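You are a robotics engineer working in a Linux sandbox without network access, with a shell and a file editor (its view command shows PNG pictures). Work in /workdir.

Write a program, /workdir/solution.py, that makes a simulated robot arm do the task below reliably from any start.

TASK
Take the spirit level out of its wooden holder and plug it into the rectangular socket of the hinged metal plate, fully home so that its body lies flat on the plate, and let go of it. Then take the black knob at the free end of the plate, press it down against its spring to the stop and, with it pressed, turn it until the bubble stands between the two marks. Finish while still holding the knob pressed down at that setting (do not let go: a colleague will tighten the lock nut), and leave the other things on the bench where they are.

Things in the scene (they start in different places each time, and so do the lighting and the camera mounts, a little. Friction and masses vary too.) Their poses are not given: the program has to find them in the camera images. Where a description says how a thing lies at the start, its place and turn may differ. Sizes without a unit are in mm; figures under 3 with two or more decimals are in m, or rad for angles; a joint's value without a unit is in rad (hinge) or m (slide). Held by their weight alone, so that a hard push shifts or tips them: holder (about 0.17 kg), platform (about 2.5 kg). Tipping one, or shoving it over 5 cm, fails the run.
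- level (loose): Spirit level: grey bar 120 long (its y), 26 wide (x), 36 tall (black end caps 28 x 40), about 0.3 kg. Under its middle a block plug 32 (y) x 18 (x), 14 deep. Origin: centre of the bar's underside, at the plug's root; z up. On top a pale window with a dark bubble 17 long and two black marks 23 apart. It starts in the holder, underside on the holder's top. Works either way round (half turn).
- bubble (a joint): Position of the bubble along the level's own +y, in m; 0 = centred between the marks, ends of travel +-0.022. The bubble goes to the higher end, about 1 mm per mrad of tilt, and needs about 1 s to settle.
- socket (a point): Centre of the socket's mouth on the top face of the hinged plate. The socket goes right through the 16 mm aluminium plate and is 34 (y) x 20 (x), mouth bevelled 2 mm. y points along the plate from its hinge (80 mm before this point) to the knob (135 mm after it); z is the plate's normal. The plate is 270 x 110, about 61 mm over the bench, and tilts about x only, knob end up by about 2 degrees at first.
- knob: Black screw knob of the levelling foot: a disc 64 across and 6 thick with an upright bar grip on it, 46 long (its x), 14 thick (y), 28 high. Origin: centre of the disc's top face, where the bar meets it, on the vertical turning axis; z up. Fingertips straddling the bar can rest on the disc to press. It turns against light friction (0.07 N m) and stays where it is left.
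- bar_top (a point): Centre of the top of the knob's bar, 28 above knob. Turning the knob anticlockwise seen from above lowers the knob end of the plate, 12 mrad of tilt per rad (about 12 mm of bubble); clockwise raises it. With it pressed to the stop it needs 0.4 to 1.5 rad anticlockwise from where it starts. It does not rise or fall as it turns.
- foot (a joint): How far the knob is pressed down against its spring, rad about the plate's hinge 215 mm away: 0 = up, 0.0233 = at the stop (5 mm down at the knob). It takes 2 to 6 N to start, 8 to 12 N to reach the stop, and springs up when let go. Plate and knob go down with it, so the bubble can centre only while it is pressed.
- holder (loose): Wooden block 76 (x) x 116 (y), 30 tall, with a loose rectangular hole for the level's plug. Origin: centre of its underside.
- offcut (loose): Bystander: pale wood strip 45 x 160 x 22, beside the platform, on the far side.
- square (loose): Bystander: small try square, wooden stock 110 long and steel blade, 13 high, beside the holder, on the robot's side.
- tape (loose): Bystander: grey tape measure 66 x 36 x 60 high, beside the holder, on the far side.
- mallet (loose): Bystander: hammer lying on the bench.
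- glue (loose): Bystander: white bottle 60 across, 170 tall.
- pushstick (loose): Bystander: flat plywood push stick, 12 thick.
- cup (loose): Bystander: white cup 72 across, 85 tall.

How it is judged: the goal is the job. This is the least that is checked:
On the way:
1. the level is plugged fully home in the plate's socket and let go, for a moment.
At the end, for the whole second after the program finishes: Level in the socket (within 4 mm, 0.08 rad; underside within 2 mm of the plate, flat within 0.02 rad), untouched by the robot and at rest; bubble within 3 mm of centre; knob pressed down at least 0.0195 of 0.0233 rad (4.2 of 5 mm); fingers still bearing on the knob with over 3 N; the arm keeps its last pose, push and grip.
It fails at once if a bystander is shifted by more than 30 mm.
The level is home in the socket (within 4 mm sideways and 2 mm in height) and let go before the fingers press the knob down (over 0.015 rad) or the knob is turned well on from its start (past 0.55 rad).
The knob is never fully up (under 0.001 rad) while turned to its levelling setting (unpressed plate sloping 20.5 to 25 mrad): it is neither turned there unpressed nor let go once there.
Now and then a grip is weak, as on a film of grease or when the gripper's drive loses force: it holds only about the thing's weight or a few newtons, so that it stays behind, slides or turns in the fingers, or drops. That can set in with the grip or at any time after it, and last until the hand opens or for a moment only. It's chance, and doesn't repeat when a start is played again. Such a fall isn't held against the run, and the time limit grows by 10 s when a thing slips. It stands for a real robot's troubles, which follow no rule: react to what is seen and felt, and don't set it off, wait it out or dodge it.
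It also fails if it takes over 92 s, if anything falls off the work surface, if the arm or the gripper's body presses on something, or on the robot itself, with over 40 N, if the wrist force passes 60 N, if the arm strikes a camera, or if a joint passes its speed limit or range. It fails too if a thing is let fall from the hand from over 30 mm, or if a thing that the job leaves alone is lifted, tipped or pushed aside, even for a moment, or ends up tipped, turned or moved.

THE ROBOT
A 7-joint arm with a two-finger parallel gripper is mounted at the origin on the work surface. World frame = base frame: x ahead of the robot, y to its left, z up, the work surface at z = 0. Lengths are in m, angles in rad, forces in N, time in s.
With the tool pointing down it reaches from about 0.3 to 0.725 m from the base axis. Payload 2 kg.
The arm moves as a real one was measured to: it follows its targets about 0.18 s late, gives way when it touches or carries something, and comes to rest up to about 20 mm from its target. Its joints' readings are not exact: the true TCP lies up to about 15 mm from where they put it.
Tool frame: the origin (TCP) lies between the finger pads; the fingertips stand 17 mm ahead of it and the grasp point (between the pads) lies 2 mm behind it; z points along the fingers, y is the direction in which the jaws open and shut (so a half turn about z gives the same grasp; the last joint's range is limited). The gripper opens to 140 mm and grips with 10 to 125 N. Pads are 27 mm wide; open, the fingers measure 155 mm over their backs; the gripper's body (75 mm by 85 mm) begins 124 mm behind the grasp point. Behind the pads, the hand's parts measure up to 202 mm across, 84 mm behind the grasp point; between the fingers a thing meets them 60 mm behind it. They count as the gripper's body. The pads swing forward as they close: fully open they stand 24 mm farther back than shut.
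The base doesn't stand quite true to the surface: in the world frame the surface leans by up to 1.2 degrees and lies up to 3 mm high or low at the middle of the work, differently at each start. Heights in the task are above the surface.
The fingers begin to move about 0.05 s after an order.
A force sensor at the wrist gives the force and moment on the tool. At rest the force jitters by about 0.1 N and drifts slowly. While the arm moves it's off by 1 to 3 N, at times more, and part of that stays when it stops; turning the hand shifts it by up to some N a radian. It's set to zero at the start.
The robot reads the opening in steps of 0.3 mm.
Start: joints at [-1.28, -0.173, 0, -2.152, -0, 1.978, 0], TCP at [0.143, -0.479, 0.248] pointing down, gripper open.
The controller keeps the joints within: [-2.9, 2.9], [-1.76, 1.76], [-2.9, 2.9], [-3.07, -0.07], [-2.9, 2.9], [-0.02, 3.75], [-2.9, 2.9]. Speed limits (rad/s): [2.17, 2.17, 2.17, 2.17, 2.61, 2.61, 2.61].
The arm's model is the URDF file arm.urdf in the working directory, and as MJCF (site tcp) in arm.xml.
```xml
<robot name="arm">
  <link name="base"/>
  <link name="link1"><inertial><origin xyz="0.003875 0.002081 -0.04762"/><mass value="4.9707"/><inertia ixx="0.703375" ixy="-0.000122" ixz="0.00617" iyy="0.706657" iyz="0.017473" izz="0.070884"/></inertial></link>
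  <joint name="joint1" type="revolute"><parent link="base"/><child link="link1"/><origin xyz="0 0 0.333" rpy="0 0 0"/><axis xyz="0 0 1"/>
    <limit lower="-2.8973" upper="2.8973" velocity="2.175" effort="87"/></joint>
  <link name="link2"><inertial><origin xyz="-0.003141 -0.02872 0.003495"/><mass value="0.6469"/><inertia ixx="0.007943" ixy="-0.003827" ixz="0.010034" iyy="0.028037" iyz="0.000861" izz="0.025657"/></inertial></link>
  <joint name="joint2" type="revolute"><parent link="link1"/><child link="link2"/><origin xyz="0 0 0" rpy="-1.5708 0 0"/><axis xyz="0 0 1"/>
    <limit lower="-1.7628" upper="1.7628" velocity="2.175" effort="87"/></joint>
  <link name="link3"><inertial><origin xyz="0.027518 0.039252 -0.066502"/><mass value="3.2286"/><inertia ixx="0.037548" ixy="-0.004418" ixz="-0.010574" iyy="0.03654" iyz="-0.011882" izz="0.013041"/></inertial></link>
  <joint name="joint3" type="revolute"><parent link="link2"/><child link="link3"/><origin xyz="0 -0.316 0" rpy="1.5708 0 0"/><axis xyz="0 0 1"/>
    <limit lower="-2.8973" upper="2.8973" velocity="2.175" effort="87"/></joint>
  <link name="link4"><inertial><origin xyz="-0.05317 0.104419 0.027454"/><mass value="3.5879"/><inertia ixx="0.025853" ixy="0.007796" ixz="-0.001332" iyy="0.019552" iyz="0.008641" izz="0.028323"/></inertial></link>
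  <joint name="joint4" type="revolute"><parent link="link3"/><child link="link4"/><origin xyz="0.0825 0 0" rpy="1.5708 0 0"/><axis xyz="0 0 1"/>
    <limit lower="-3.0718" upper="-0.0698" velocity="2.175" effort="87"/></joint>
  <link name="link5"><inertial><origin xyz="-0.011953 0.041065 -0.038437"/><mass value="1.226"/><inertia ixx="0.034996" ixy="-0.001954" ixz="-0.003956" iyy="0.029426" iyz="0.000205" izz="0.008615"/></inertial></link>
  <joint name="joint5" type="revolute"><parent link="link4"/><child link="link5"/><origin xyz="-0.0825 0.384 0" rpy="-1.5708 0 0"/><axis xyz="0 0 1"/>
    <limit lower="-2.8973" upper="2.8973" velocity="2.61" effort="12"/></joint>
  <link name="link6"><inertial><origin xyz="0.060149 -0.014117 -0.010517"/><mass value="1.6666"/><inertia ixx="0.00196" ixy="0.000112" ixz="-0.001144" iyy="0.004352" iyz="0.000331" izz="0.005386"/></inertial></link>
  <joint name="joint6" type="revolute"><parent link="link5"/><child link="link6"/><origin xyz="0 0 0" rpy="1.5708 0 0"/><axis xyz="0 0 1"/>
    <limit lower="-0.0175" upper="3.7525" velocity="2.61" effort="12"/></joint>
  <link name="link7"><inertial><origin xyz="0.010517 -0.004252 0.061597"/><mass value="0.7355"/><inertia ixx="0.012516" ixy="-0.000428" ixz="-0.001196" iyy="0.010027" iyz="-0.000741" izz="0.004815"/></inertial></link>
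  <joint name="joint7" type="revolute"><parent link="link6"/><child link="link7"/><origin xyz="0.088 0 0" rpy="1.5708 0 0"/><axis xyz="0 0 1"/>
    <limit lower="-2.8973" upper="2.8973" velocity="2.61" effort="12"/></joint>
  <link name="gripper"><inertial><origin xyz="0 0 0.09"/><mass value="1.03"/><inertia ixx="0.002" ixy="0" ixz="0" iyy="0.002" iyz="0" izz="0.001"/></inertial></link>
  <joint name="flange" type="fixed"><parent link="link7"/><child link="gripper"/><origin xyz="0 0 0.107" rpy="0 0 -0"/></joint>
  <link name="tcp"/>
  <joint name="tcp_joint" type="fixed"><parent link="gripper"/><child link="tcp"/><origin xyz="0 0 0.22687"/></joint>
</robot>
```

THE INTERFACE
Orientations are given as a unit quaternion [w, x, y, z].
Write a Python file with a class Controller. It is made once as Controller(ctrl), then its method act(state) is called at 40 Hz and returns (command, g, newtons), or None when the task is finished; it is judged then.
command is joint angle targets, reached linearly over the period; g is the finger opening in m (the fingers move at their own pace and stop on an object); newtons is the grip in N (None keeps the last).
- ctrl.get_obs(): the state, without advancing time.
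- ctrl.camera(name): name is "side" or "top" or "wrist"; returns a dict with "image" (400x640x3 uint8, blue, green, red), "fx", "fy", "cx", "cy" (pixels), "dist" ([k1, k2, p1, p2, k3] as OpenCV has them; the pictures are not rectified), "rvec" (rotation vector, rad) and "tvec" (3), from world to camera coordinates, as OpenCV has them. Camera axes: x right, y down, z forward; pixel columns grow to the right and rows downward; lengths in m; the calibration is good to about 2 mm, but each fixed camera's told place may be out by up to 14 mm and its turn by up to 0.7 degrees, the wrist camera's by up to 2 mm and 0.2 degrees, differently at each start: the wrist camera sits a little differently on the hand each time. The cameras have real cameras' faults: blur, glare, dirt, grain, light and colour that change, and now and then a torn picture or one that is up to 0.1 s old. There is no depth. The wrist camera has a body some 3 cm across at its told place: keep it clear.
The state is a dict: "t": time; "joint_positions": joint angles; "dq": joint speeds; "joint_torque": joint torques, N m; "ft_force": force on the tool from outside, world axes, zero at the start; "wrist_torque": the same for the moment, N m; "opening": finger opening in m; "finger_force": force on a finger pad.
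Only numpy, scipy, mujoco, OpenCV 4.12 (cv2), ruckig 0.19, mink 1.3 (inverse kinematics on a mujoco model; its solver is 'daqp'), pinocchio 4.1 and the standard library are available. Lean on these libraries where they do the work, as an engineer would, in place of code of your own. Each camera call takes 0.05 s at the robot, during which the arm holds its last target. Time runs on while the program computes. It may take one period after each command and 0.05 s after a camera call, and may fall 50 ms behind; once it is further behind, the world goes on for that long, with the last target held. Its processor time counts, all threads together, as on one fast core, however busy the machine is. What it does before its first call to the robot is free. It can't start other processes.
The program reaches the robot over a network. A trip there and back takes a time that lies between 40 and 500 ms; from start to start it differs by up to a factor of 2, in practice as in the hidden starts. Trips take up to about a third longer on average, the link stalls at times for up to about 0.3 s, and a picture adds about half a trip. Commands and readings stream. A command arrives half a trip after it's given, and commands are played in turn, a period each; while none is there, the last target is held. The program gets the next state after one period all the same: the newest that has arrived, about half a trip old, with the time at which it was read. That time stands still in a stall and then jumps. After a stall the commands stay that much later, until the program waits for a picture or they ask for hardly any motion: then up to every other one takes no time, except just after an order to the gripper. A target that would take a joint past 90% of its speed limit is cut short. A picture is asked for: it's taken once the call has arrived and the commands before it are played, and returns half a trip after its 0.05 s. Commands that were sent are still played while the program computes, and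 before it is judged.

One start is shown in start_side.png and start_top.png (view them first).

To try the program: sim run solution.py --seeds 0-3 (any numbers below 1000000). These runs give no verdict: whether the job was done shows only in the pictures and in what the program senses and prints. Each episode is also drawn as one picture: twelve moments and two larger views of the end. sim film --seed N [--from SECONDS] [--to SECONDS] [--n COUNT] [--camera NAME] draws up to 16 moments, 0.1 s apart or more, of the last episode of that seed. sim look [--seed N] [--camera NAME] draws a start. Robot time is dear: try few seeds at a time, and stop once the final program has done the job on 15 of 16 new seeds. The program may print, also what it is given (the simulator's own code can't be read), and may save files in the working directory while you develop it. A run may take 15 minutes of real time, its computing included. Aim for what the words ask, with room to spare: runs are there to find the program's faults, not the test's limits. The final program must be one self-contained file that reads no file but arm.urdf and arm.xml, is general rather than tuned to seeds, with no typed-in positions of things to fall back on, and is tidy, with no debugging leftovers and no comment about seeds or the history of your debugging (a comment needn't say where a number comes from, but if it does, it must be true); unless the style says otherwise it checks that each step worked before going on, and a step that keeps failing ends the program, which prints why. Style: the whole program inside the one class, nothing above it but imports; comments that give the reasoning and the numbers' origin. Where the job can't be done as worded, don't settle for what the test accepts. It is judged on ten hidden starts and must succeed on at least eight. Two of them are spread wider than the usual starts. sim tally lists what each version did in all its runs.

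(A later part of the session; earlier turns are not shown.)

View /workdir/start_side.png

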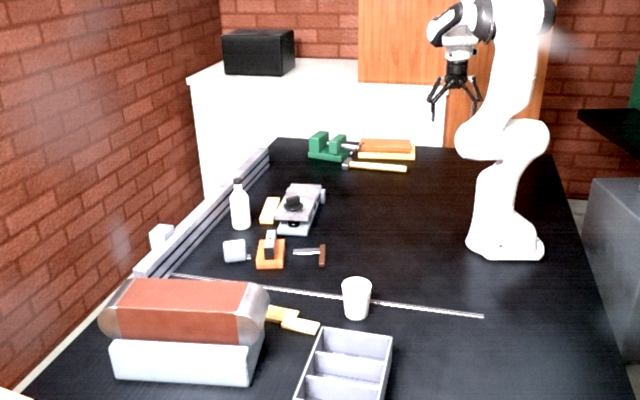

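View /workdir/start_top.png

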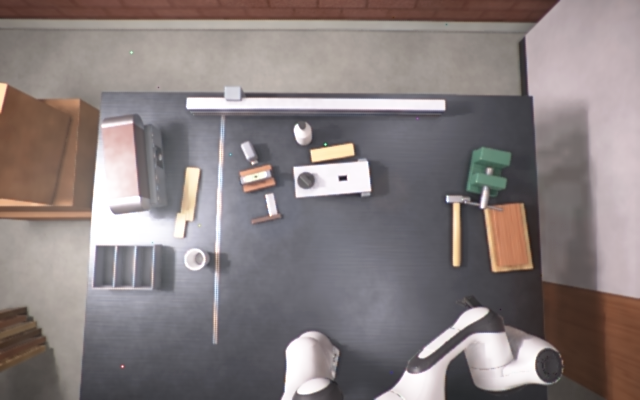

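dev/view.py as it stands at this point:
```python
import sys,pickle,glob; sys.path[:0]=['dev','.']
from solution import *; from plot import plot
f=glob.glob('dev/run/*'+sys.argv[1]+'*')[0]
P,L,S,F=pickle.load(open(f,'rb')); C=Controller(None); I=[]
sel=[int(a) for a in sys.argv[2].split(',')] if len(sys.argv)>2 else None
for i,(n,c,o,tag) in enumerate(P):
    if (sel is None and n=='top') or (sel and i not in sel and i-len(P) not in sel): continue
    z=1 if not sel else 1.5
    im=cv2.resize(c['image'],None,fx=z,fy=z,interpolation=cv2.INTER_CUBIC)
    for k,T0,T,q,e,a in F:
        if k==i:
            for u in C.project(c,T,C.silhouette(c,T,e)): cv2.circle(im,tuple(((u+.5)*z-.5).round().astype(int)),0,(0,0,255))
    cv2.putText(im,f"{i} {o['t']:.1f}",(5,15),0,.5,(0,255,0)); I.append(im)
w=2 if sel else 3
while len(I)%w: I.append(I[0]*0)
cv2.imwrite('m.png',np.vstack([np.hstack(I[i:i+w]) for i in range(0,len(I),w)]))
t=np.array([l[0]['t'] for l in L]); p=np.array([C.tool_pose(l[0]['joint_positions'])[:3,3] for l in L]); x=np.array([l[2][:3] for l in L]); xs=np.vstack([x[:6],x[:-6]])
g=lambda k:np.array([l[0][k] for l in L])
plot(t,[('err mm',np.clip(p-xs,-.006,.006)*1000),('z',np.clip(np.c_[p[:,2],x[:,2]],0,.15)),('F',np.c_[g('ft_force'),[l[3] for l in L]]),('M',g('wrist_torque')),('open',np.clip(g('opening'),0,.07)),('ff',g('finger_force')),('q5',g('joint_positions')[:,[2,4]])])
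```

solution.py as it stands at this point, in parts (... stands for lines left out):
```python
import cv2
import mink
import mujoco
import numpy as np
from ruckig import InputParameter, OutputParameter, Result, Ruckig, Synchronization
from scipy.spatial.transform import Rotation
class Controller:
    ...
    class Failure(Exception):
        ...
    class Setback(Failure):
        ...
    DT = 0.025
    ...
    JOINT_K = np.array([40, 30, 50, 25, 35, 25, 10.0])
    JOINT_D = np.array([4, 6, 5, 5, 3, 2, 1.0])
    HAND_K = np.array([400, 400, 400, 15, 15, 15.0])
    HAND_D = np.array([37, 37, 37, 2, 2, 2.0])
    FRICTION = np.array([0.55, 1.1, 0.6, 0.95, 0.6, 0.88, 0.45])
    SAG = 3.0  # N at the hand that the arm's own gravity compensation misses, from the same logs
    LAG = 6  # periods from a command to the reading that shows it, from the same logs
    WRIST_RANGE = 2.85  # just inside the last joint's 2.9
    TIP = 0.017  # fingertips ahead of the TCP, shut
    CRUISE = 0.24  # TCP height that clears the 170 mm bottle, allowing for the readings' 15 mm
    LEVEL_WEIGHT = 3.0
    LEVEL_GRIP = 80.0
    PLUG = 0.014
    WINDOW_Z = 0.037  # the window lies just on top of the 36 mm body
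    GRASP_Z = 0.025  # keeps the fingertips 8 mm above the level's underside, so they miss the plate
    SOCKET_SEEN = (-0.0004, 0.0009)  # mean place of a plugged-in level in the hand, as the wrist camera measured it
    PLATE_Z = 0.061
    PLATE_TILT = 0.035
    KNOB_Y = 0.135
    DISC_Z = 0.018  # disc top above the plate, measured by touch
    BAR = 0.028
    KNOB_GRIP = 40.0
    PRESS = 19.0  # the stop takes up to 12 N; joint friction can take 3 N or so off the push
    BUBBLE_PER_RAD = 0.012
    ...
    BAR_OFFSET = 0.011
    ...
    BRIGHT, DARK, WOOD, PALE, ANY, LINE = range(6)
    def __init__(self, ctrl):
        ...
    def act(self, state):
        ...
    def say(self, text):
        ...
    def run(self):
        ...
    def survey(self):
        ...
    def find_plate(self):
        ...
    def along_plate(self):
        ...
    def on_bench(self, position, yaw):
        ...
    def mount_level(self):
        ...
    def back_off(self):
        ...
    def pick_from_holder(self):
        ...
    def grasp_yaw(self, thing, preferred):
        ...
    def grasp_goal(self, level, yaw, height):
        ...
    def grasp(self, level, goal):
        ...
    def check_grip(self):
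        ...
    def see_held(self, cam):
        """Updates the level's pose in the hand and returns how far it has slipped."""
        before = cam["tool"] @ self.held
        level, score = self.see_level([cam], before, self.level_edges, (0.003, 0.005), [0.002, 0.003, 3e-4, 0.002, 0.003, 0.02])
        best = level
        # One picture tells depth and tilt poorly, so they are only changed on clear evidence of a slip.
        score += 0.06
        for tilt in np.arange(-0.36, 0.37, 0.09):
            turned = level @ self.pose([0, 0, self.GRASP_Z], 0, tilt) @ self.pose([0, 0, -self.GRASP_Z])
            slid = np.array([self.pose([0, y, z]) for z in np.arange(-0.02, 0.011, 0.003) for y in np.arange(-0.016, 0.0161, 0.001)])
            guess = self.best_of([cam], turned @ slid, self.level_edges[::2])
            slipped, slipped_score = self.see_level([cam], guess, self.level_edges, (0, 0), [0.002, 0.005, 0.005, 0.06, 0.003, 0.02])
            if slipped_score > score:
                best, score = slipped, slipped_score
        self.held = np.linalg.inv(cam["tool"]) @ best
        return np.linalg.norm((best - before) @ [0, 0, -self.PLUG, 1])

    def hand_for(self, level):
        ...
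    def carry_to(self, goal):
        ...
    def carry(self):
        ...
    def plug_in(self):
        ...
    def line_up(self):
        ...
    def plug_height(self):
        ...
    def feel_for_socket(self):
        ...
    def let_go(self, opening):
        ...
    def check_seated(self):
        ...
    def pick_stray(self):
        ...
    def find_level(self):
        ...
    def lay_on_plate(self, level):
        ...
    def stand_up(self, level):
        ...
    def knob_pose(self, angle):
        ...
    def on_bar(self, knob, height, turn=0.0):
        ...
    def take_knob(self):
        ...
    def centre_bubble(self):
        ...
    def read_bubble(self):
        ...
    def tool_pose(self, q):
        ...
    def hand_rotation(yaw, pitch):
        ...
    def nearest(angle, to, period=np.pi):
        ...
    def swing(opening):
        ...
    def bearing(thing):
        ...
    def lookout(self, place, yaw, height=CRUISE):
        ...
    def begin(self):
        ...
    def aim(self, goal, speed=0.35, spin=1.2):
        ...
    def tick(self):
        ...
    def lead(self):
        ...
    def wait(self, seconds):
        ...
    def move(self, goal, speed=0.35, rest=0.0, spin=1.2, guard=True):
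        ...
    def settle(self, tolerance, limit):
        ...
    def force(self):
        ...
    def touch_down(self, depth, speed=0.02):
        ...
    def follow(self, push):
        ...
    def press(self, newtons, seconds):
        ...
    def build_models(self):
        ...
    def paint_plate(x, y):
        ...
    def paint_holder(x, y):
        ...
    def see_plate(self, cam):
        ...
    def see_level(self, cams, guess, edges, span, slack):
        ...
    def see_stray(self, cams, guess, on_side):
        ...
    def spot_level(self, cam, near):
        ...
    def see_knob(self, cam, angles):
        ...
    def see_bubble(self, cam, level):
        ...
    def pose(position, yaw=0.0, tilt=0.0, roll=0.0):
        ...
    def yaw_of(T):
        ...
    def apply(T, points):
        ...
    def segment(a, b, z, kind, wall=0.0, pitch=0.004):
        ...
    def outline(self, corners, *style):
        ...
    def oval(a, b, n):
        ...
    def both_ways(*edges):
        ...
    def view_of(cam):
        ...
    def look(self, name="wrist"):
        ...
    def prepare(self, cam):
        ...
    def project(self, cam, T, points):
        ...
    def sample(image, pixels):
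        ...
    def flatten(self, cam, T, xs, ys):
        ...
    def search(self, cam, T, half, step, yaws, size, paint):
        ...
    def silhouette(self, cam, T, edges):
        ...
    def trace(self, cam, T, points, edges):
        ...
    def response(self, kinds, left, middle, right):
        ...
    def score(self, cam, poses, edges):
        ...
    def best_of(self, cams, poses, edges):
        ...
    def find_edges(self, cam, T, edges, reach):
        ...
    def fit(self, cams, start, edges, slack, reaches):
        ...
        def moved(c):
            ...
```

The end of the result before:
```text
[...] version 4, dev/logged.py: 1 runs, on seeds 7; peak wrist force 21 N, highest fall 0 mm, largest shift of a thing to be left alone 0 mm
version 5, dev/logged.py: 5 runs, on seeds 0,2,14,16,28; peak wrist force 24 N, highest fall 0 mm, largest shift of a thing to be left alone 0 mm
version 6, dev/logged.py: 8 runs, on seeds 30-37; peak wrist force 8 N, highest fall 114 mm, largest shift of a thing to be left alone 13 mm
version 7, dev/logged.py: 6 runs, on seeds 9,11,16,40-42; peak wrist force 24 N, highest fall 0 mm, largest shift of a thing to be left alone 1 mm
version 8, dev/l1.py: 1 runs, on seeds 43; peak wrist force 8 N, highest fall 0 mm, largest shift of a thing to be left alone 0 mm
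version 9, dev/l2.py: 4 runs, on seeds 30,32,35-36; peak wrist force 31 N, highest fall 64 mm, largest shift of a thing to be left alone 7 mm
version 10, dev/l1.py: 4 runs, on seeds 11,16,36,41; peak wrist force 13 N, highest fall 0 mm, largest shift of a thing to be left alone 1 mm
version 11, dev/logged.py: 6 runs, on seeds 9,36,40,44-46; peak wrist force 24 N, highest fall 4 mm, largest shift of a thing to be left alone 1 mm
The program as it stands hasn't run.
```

```bash
cd /workdir && cat -n solution.py | sed -n '720,780p;1000,1050p'; cat dev/off.py; tail -80 dev/all.txt
```

```bash
cd /workdir && python3 dev/view.py 20333 && cp m.png m46.png && cp p.png p46.png; python3 dev/view.py 17203
```

```text
   720	        self.disc_edges = self.outline(self.oval(0.032, 0.032, 48), 0, self.DARK, 0.006)
   721	        self.bar_edges = self.both_ways(self.segment((-0.02, -0.0065), (0.02, -0.0065), self.BAR, self.ANY, 0, 0.002),
   722	                                        self.segment((0.0225, -0.005), (0.0225, 0.005), self.BAR, self.ANY, 0, 0.002))
   723	        z = self.WINDOW_Z
   724	        self.level_edges = self.both_ways(
   725	            self.segment((0.0093, -0.034), (0.0093, 0.034), z, self.BRIGHT),
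   726	            self.segment((0.008, 0.0358), (-0.008, 0.0358), z, self.PALE, 0, 0.003),
   727	            self.segment((0.0125, -0.05), (0.0125, 0.05), 0.036, self.ANY, 0.036, 0.008),
   728	            self.segment((-0.011, 0.055), (0.011, 0.055), 0.04, self.DARK, 0.006, 0.003),
   729	            # Only the ends of the marks, which the bubble never covers.
   730	            self.segment((0.0055, 0.0115), (0.0085, 0.0115), z, self.LINE, 0, 0.0005),
   731	            self.segment((-0.0085, 0.0115), (-0.0055, 0.0115), z, self.LINE, 0, 0.0005))
   732	        self.cross_edges = self.level_edges[np.abs(self.level_edges[:, 3]) > 0.5]
   733	        # In the holder the bubble is centred, and it still shows when glare has washed out the marks.
   734	        self.resting_edges = np.vstack([self.level_edges, self.outline(self.oval(0.0058, 0.008, 24), z, self.DARK)])
   735	        # On its side, with z up and x towards the window: the body's four edges and the plug's two flanks and end.
   736	        self.side_parts = [
   737	            self.segment((0.0365, -0.054), (0.0365, 0.054), 0.013, self.ANY),
   738	            np.vstack([self.segment((0, 0.054), (0, 0.018), 0.013, self.ANY), self.segment((0, -0.018), (0, -0.054), 0.013, self.ANY)]),
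   739	            self.segment((0.034, 0.0555), (0.002, 0.0555), 0.013, self.BRIGHT, 0, 0.002),
   740	            self.segment((0.002, -0.0555), (0.034, -0.0555), 0.013, self.BRIGHT, 0, 0.002),
   741	            np.vstack([self.segment((-0.002, 0.016), (-0.013, 0.016), 0.009, self.ANY, 0, 0.0015),
   742	                       self.segment((-0.013, -0.016), (-0.002, -0.016), 0.009, self.ANY, 0, 0.0015)]),
   743	            self.segment((-0.014, 0.015), (-0.014, -0.015), 0.009, self.ANY, 0, 0.002)]
   744	        self.side_edges = np.vstack(self.side_parts)
   745	
   746	    @staticmethod
   747	    def paint_plate(x, y):
   748	        """About the plate's middle: bright but for socket and knob; once with the bench around it, once without."""
   749	        shade = (abs(x) < 0.055) & (abs(y) < 0.135) & ((abs(x) > 0.01) | (abs(y + 0.04) > 0.017)) & (np.hypot(x, y - 0.095) > 0.032)
   750	        return [("grey", shade, (abs(x) < 0.07) & (abs(y) < 0.15)), ("grey", shade, (abs(x) < 0.048) & (abs(y - 0.02) < 0.11))]
   751	
   752	    @staticmethod
   753	    def paint_holder(x, y):
   754	        """Two reddish strips of wood with the level's pale window between them."""
   755	        block, window = (abs(x) < 0.038) & (abs(y) < 0.058), (abs(x) < 0.01) & (abs(y) < 0.045)
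   756	        around = (abs(x) < 0.057) & (abs(y) < 0.077)
   757	        return [("red", block & (abs(x) > 0.013), around), ("grey", 0.6 * block + 0.4 * window, around)]
   758	
   759	    def see_plate(self, cam):
   760	        """Updates the plate's place from the part of it in view, which tells its height too poorly; says if that worked."""
   761	        plate, match = self.fit([cam], self.plate, self.plate_edges, [0.01, 0.01, 2e-4, 0.001, 0.001, 0.03], (18, 9, 4, 2))
   762	        if match > 0.5:
   763	            self.plate = plate
   764	        return match > 0.5
   765	
   766	    def see_level(self, cams, guess, edges, span, slack):
   767	        """Tries the model at shifts within the span, fits it from the best, and returns pose and score."""
   768	        xs, ys = (np.arange(-s, s + 1e-6, 0.001) for s in span)
   769	        level = self.best_of(cams, guess @ np.array([self.pose([x, y, 0]) for x in xs for y in ys]), edges)
   770	        level, _ = self.fit(cams, level, edges, slack, (4, 3, 2, 2))
   771	        return level, np.mean([self.score(cam, level[None], edges) for cam in cams])
   772	
   773	    def see_stray(self, cams, guess, on_side):
   774	        """Like see_level, for a level at an unknown height and tilt."""
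   775	        edges = self.side_edges if on_side else self.level_edges
   776	        level, score = self.see_level(cams, guess, edges, (0.004, 0.004), [0.01, 0.01, 0.02, 0.03 * len(cams) ** 2, 0.02, 0.1])
   777	        # The holder or the plate's end can mimic a bar, but not all of its parts, nor its bubble.
   778	        if on_side:
   779	            weakest = min(max(self.score(cam, level[None], part)[0] for cam in cams) for part in self.side_parts)
   780	            return level, score * np.sqrt(max(0, weakest))
  1000	        reaches are the search distances of the rounds, in pixels. A seventh unknown is the amount by
  1001	        which over-exposure fattens bright shapes, which would otherwise make them seem nearer.
  1002	        """
  1003	        change, slack = np.zeros(7), np.r_[slack, 0.7]
  1004	        swell = np.tile(np.isin(edges[:, 6], (self.BRIGHT, self.WOOD)) * 1.0 - (edges[:, 6] == self.DARK), len(cams))
  1005	
  1006	        def moved(c):
  1007	            M = np.eye(4)
  1008	            M[:3, :3], M[:3, 3] = cv2.Rodrigues(c[3:6])[0], c[:3]
  1009	            return start @ M
  1010	
  1011	        for reach in reaches:
  1012	            points, *found = zip(*(self.find_edges(cam, moved(change), edges, reach) for cam in cams))
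  1013	            target, across, trust, seen = map(np.concatenate, found)
  1014	            for _ in range(3):
  1015	                poses = np.array([moved(change + 1e-5 * e) for e in np.eye(7, k=-1)])  # as it is, then nudged six ways
  1016	                pixels = np.concatenate([self.project(cam, poses, p) for cam, p in zip(cams, points)], 1)
  1017	                miss = np.sum((target - pixels[0]) * across, 1) - swell * change[6]
  1018	                J = np.c_[np.sum((pixels[1:] - pixels[0]) * across, -1).T / 1e-5, swell]
  1019	                weight = trust / (1 + (miss / (0.3 * reach)) ** 2) ** 2
  1020	                change += np.linalg.solve(J.T @ (weight[:, None] * J) + np.diag(slack**-2), J.T @ (weight * miss) - change / slack**2)
  1021	        return moved(change), np.sum((trust > 0.2) & (np.abs(miss) < 1.2)) / max(seen.sum(), len(seen) / 3)
import sys,pickle,glob,time; sys.path[:0]=['dev','.']
from solution import *
np.set_printoptions(precision=4,suppress=True,linewidth=170)
C=Controller(None)
def load(f):
    P,L,S,F=pickle.load(open(f,'rb'))
    def cam(i):
        c=dict(P[i][1]); c.setdefault('opening',P[i][2]['opening']); return C.prepare(c)
    return P,L,S,F,cam
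def draw(c,T,e):
    im=c['image'].copy()
    for u in C.project(c,T,C.silhouette(c,T,e)): cv2.circle(im,tuple(u.round().astype(int)),0,(0,0,255))
    return im
def eul(T): return np.r_[T[:3,3],Rotation.from_matrix(T[:3,:3]).as_euler('ZXY')]
def mont(I,w,fn='m.png'):
    I=list(I)
    while len(I)%w: I.append(I[0]*0)
    cv2.imwrite(fn,np.vstack([np.hstack(I[i:i+w]) for i in range(0,len(I),w)]))
     27.5 s  level in hand
     34.5 s  level pushed down to +2.9 mm from the plate
     37.9 s  level seated, [-1.  -0.9  1.7] mm from the socket as seen
     44.8 s  knob pressed with 18 N, a further 4.4 mm after the touch
     46.3 s  bubble at +10.1 mm, knob turned 0.00 rad, pressed with 19 N
     49.5 s  bubble at -0.6 mm, knob turned 0.84 rad, pressed with 20 N
     49.5 s  done, holding the knob down
    dev/run/23953_17203_4953.pkl
seed 9: ran (41.34 s, 1.54 s of it while the program computed)
  peaks (forces smoothed over 0.04 s; joint_speed as a share of its limit): {'wrist_N': 21.08, 'joint_speed': 0.56}
  printed:
      4.7 s  socket at [ 0.603 -0.171  0.074]
     14.9 s  level in hand
     24.0 s  level pushed down to -0.8 mm from the plate
     27.3 s  level seated, [-0.6  0.5  2. ] mm from the socket as seen
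     34.9 s  knob pressed with 18 N, a further 5.1 mm after the touch
     36.4 s  bubble at +11.8 mm, knob turned 0.00 rad, pressed with 19 N
     39.8 s  bubble at -0.5 mm, knob turned 0.98 rad, pressed with 21 N
     39.8 s  done, holding the knob down
    dev/run/23926_17206_3983.pkl
seed 40: ran (44.04 s, 1.53 s of it while the program computed)
  peaks (forces smoothed over 0.04 s; joint_speed as a share of its limit): {'wrist_N': 24.43, 'joint_speed': 0.56}
  printed:
      4.4 s  socket at [ 0.591 -0.274  0.073]
     14.6 s  level in hand
     24.4 s  level pushed down to +3.8 mm from the plate
     27.7 s  level seated, [-1.3  1.2  2.5] mm from the socket as seen
     35.1 s  knob pressed with 18 N, a further 4.9 mm after the touch
     36.6 s  bubble at +13.4 mm, knob turned 0.00 rad, pressed with 19 N
     40.3 s  bubble at -1.0 mm, knob turned 1.12 rad, pressed with 22 N
     42.5 s  bubble at -0.3 mm, knob turned 1.03 rad, pressed with 24 N
     42.5 s  done, holding the knob down
    dev/run/23933_17208_4249.pkl
seed 44: ran (43.5 s, 1.51 s of it while the program computed)
  peaks (forces smoothed over 0.04 s; joint_speed as a share of its limit): {'wrist_N': 20.31, 'joint_speed': 0.65}
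  printed:
      4.8 s  socket at [0.46  0.185 0.069]
     15.4 s  level in hand
     24.4 s  felt for the socket, sank 7 mm
     25.9 s  level pushed down to -2.8 mm from the plate
     29.2 s  level seated, [-1.   0.5  0.6] mm from the socket as seen
     36.7 s  knob pressed with 17 N, a further 4.8 mm after the touch
     38.2 s  bubble at +14.8 mm, knob turned 0.00 rad, pressed with 18 N
     42.0 s  bubble at -0.0 mm, knob turned 1.23 rad, pressed with 20 N
     42.0 s  done, holding the knob down
    dev/run/23930_17207_4199.pkl
seed 45: ran (40.04 s, 1.54 s of it while the program computed)
  peaks (forces smoothed over 0.04 s; joint_speed as a share of its limit): {'wrist_N': 20.61, 'joint_speed': 0.56}
  printed:
      4.8 s  socket at [0.604 0.215 0.074]
     15.1 s  level in hand
     23.3 s  level pushed down to +1.2 mm from the plate
     26.7 s  level seated, [-1.5 -0.9  1.3] mm from the socket as seen
     33.8 s  knob pressed with 19 N, a further 4.3 mm after the touch
     35.3 s  bubble at +9.9 mm, knob turned 0.00 rad, pressed with 19 N
     38.5 s  bubble at -0.4 mm, knob turned 0.82 rad, pressed with 21 N
     38.5 s  done, holding the knob down
    dev/run/23985_20130_3853.pkl
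seed 46: ran (47.09 s, 1.53 s of it while the program computed)
  peaks (forces smoothed over 0.04 s; joint_speed as a share of its limit): {'wrist_N': 19.55, 'joint_speed': 0.71}
  printed:
      4.7 s  socket at [0.524 0.136 0.072]
     15.0 s  the grip is weak; gripping again
     17.0 s  level in hand
     20.0 s  the level has slipped 7 mm in the fingers
     28.3 s  felt for the socket, sank 8 mm
     29.8 s  level pushed down to +3.1 mm from the plate
     33.1 s  level seated, [-1.9  0.7 -0. ] mm from the socket as seen
     40.6 s  knob pressed with 18 N, a further 4.9 mm after the touch
     42.1 s  bubble at +10.5 mm, knob turned 0.00 rad, pressed with 18 N
     45.4 s  bubble at -0.2 mm, knob turned 0.87 rad, pressed with 19 N
     45.4 s  done, holding the knob down
    dev/run/23995_20333_4537.pkl
seed 9 drawn, picture: /workdir/pics/film_42_9.png
seed 36 drawn, picture: /workdir/pics/film_42_36.png
seed 40 drawn, picture: /workdir/pics/film_42_40.png
seed 44 drawn, picture: /workdir/pics/film_42_44.png
seed 45 drawn, picture: /workdir/pics/film_42_45.png
seed 46 drawn, picture: /workdir/pics/film_42_46.png
6 run
```

```bash
cd /workdir && cat > dev/t_slip.py <<'E'
from off import *
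import sys
for f in sorted(glob.glob('dev/run/*')):
    P,L,S,F,cam=load(f); print(f,[ (round(t,1),s) for t,s in S if 'slip' in s or 'weak' in s])
    for i,p in enumerate(P):
        fs=[x for x in F if x[0]==i and len(x[4])==len(C.level_edges)]
        if len(fs)>=10:
            c=cam(i); sc=[C.score(c,x[2][None],x[4])[0] for x in fs]; k=1+np.argmax(sc[1:]); Ti=np.linalg.inv(c['tool'])
            plug=lambda T:(Ti@T@[0,0,-.014,1])[:3]*1000
            print(i,round(p[2]['t'],1),'ff %.0f'%p[2]['finger_force'],'base %.2f'%sc[0],plug(fs[0][1]).round(1),plug(fs[0][2]).round(1),'alt %+.3f'%(sc[k]-sc[0]),plug(fs[k][2]).round(1), 'tilt %.3f %.3f'%((Ti@fs[0][2])[2,1],(Ti@fs[k][2])[2,1]))
E
python3 dev/t_slip.py
```

View /workdir/m.png

```text
dev/run/23926_17206_3983.pkl []
5 15.0 ff 79 base 0.81 [-0.4 -2.  40.1] [-0.4 -1.8 40.2] alt -0.005 [-2.5 -1.7 38.8] tilt 0.002 0.034
6 18.8 ff 79 base 0.80 [-0.4 -1.8 40.2] [-0.3 -1.8 40.1] alt +0.001 [-0.7 -1.8 39.6] tilt 0.002 0.006
7 20.2 ff 79 base 0.80 [-0.3 -1.8 40.1] [-0.3 -1.8 40.1] alt +0.001 [-0.3 -1.8 40.1] tilt 0.002 0.003
dev/run/23930_17207_4199.pkl []
5 15.5 ff 79 base 0.79 [-0.7  1.  39.8] [-0.5  0.3 39.8] alt +0.042 [-7.6  0.6 34.5] tilt -0.000 0.099
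6 18.4 ff 79 base 0.81 [-0.5  0.3 39.8] [-0.5  0.3 39.9] alt +0.035 [-4.5  0.4 37.6] tilt -0.000 0.061
7 19.4 ff 79 base 0.81 [-0.5  0.3 39.9] [-0.5  0.3 39.9] alt +0.027 [-4.5  0.4 37.4] tilt 0.000 0.059
dev/run/23933_17208_4249.pkl []
5 14.8 ff 79 base 0.88 [ 0.  0. 40.] [ 0.4  0.4 40.1] alt -0.010 [-2.   0.5 39.2] tilt 0.000 0.040
6 18.7 ff 79 base 0.88 [ 0.4  0.4 40.1] [ 0.5  0.4 40.1] alt -0.001 [ 2.6  0.2 43.1] tilt -0.000 -0.021
7 20.5 ff 79 base 0.88 [ 0.5  0.4 40.1] [ 0.5  0.4 40.2] alt -0.001 [ 2.9  0.2 43.5] tilt -0.000 -0.023
dev/run/23953_17203_4953.pkl [(15.1, 'the level slips in the fingers; trying again')]
5 15.2 ff 0 base 0.32 [-3.   1.  42.6] [-3.6  1.4 42.6] alt +0.065 [-27.3   1.4  46.3] tilt -0.003 0.347
6 18.2 ff 0 base 0.67 [-15.3  -3.  241.2] [-19.   -2.4 228. ] alt +0.249 [ -4.8  -2.1 216.4] tilt 0.306 0.003
7 20.2 ff 0 base 0.33 [-53.  -49.9 203.6] [-54.2 -50.4 196.3] alt +0.540 [-51.9 -52.3 187.6] tilt 0.253 -0.004
8 21.6 ff 0 base 0.61 [-51.7  55.7 201.7] [-52.9  55.2 194.4] alt +0.293 [-51.4  52.6 177.4] tilt 0.253 0.028
9 27.6 ff 80 base 0.72 [ 4.7 -2.  39.9] [ 4.3 -2.  39.9] alt +0.097 [ 2.5 -1.7 35.1] tilt -0.001 -0.007
10 30.2 ff 80 base 0.83 [ 2.5 -1.7 35.1] [ 2.3 -1.7 35.2] alt +0.013 [ 0.  -1.5 33.1] tilt -0.007 0.024
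11 31.2 ff 80 base 0.81 [ 2.3 -1.7 35.2] [ 2.4 -1.6 35.3] alt +0.011 [ 0.2 -1.5 33.3] tilt -0.007 0.022
dev/run/23985_20130_3853.pkl []
5 15.2 ff 79 base 0.79 [ 0.9 -1.  40.1] [ 0.7 -1.  40.1] alt +0.022 [ 3.7 -1.2 44.6] tilt -0.002 -0.028
6 17.9 ff 79 base 0.64 [ 0.7 -1.  40.1] [ 0.5 -1.  40.2] alt +0.051 [-4.1 -1.1 38.3] tilt -0.002 0.077
7 19.5 ff 79 base 0.68 [ 0.5 -1.  40.2] [ 0.5 -1.1 40.2] alt +0.052 [-4.6 -1.1 37.4] tilt -0.002 0.083
dev/run/23995_20333_4537.pkl [(15.0, 'the grip is weak; gripping again'), (20.0, 'the level has slipped 7 mm in the fingers')]
5 17.1 ff 79 base 0.80 [-0.5 -0.  40.6] [ 0.  -0.7 40.7] alt +0.006 [-6.8 -0.6 37.6] tilt 0.000 0.106
6 20.2 ff 79 base 0.75 [ 0.  -0.7 40.7] [-0.2 -0.7 40.8] alt +0.108 [-6.1 -0.6 38.1] tilt 0.000 0.093
7 22.1 ff 79 base 0.84 [-6.1 -0.6 38.1] [-6.1 -0.6 38.1] alt -0.013 [-5.1 -0.6 38.9] tilt 0.093 0.080
```

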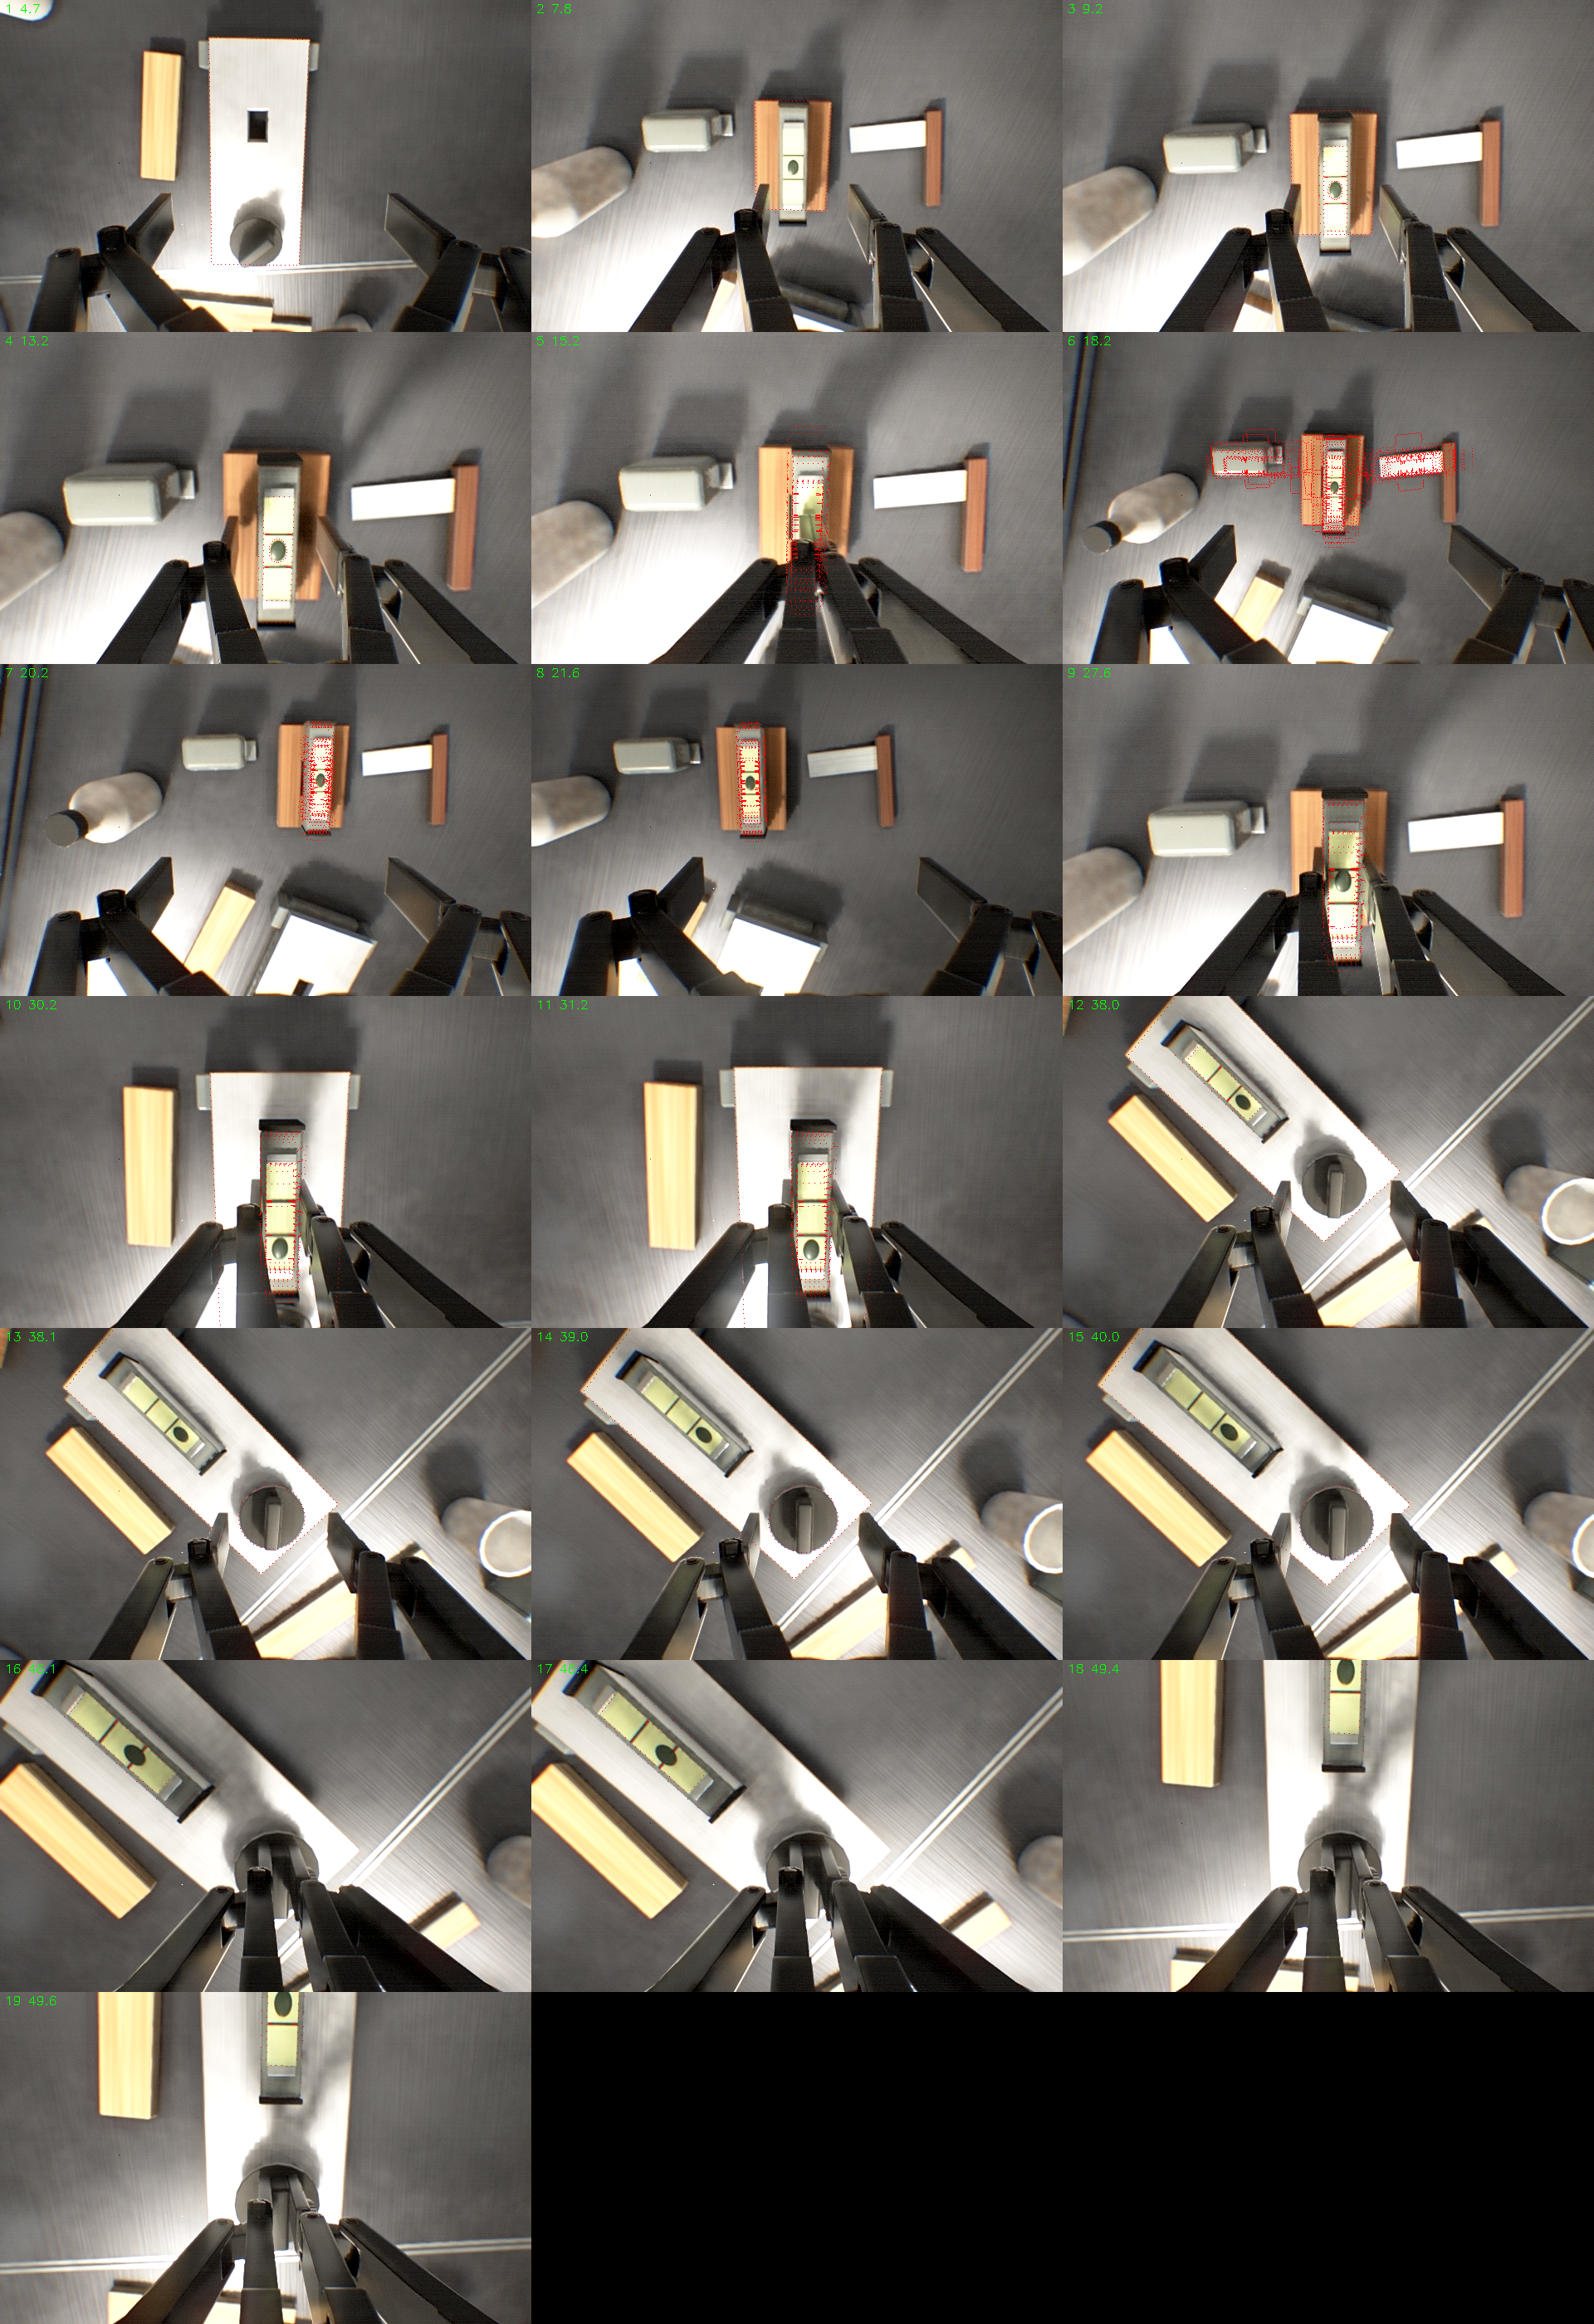

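```bash
cd /workdir && python3 - <<'E'
s=open('solution.py').read()
s=s.replace("""        # One picture tells depth and tilt poorly, so they are only changed on clear evidence of a slip.
        score += 0.06
""","""        # One picture tells depth and tilt poorly (a wrong pose was seen to score 0.11 better than the
        # right one), so they are only changed on clear evidence of a slip.
        score += 0.15
""")
open('solution.py','w').write(s)
E
mv dev/run/* dev/old/; cat solution.py dev/logger.py dev/drop.py > dev/l2.py; sim run dev/l2.py --seeds 32,35,37
```

```text
seed 32: ran (92.4 s, 3.6 s of it while the program computed)
  peaks (forces smoothed over 0.04 s; joint_speed as a share of its limit): {'wrist_N': 13.35, 'joint_speed': 0.76}
  printed:
      4.5 s  socket at [ 0.685 -0.191  0.082]
     14.8 s  level in hand
     16.3 s  FORCED DROP
     16.8 s  the level has dropped from the fingers; trying again
     25.1 s  level found on its side at [0.398 0.211 0.024]
     50.4 s  level stood up on the plate
     55.0 s  level in hand
     71.5 s  felt for the socket, sank 0 mm
     73.0 s  level pushed down to +15.4 mm from the plate
     77.4 s  the level is not seated; trying again
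     83.7 s  level found upright at [ 0.729 -0.188  0.094]
     89.2 s  level in hand
    dev/run/24172_25783_9102.pkl
seed 35: ran (73.44 s, 4.8 s of it while the program computed)
  peaks (forces smoothed over 0.04 s; joint_speed as a share of its limit): {'wrist_N': 21.0, 'joint_speed': 0.66}
  printed:
      4.8 s  socket at [ 0.591 -0.313  0.072]
     15.5 s  level in hand
     17.9 s  FORCED DROP
     18.4 s  the level has dropped from the fingers; trying again
     26.5 s  level found upright at [ 0.63  -0.101  0.011]
     32.2 s  the level slips in the fingers; trying again
     40.6 s  level found upright at [ 0.65  -0.102  0.018]
     46.0 s  level in hand
     54.7 s  felt for the socket, sank 8 mm
     56.2 s  level pushed down to -5.0 mm from the plate
     59.5 s  level seated, [-1.   1.6  0.5] mm from the socket as seen
     66.9 s  knob pressed with 19 N, a further 4.7 mm after the touch
     68.4 s  bubble at +11.8 mm, knob turned 0.00 rad, pressed with 19 N
     71.9 s  bubble at -0.2 mm, knob turned 0.98 rad, pressed with 21 N
     71.9 s  done, holding the knob down
    dev/run/24150_25786_7190.pkl
seed 37: ran (29.33 s, 3.33 s of it while the program computed)
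  peaks (forces smoothed over 0.04 s; joint_speed as a share of its limit): {'wrist_N': 5.76, 'joint_speed': 0.31}
  printed:
      4.7 s  socket at [ 0.544 -0.147  0.075]
     15.6 s  level in hand
     17.6 s  FORCED DROP
     18.1 s  the level has dropped from the fingers; trying again
     27.4 s  stopped: the level is not to be seen upright or flat on its side near where it fell
    dev/run/24092_25782_2742.pkl
seed 32 drawn, picture: /workdir/pics/film_45_32.png
seed 35 drawn, picture: /workdir/pics/film_45_35.png
seed 37 drawn, picture: /workdir/pics/film_45_37.png
3 run
```

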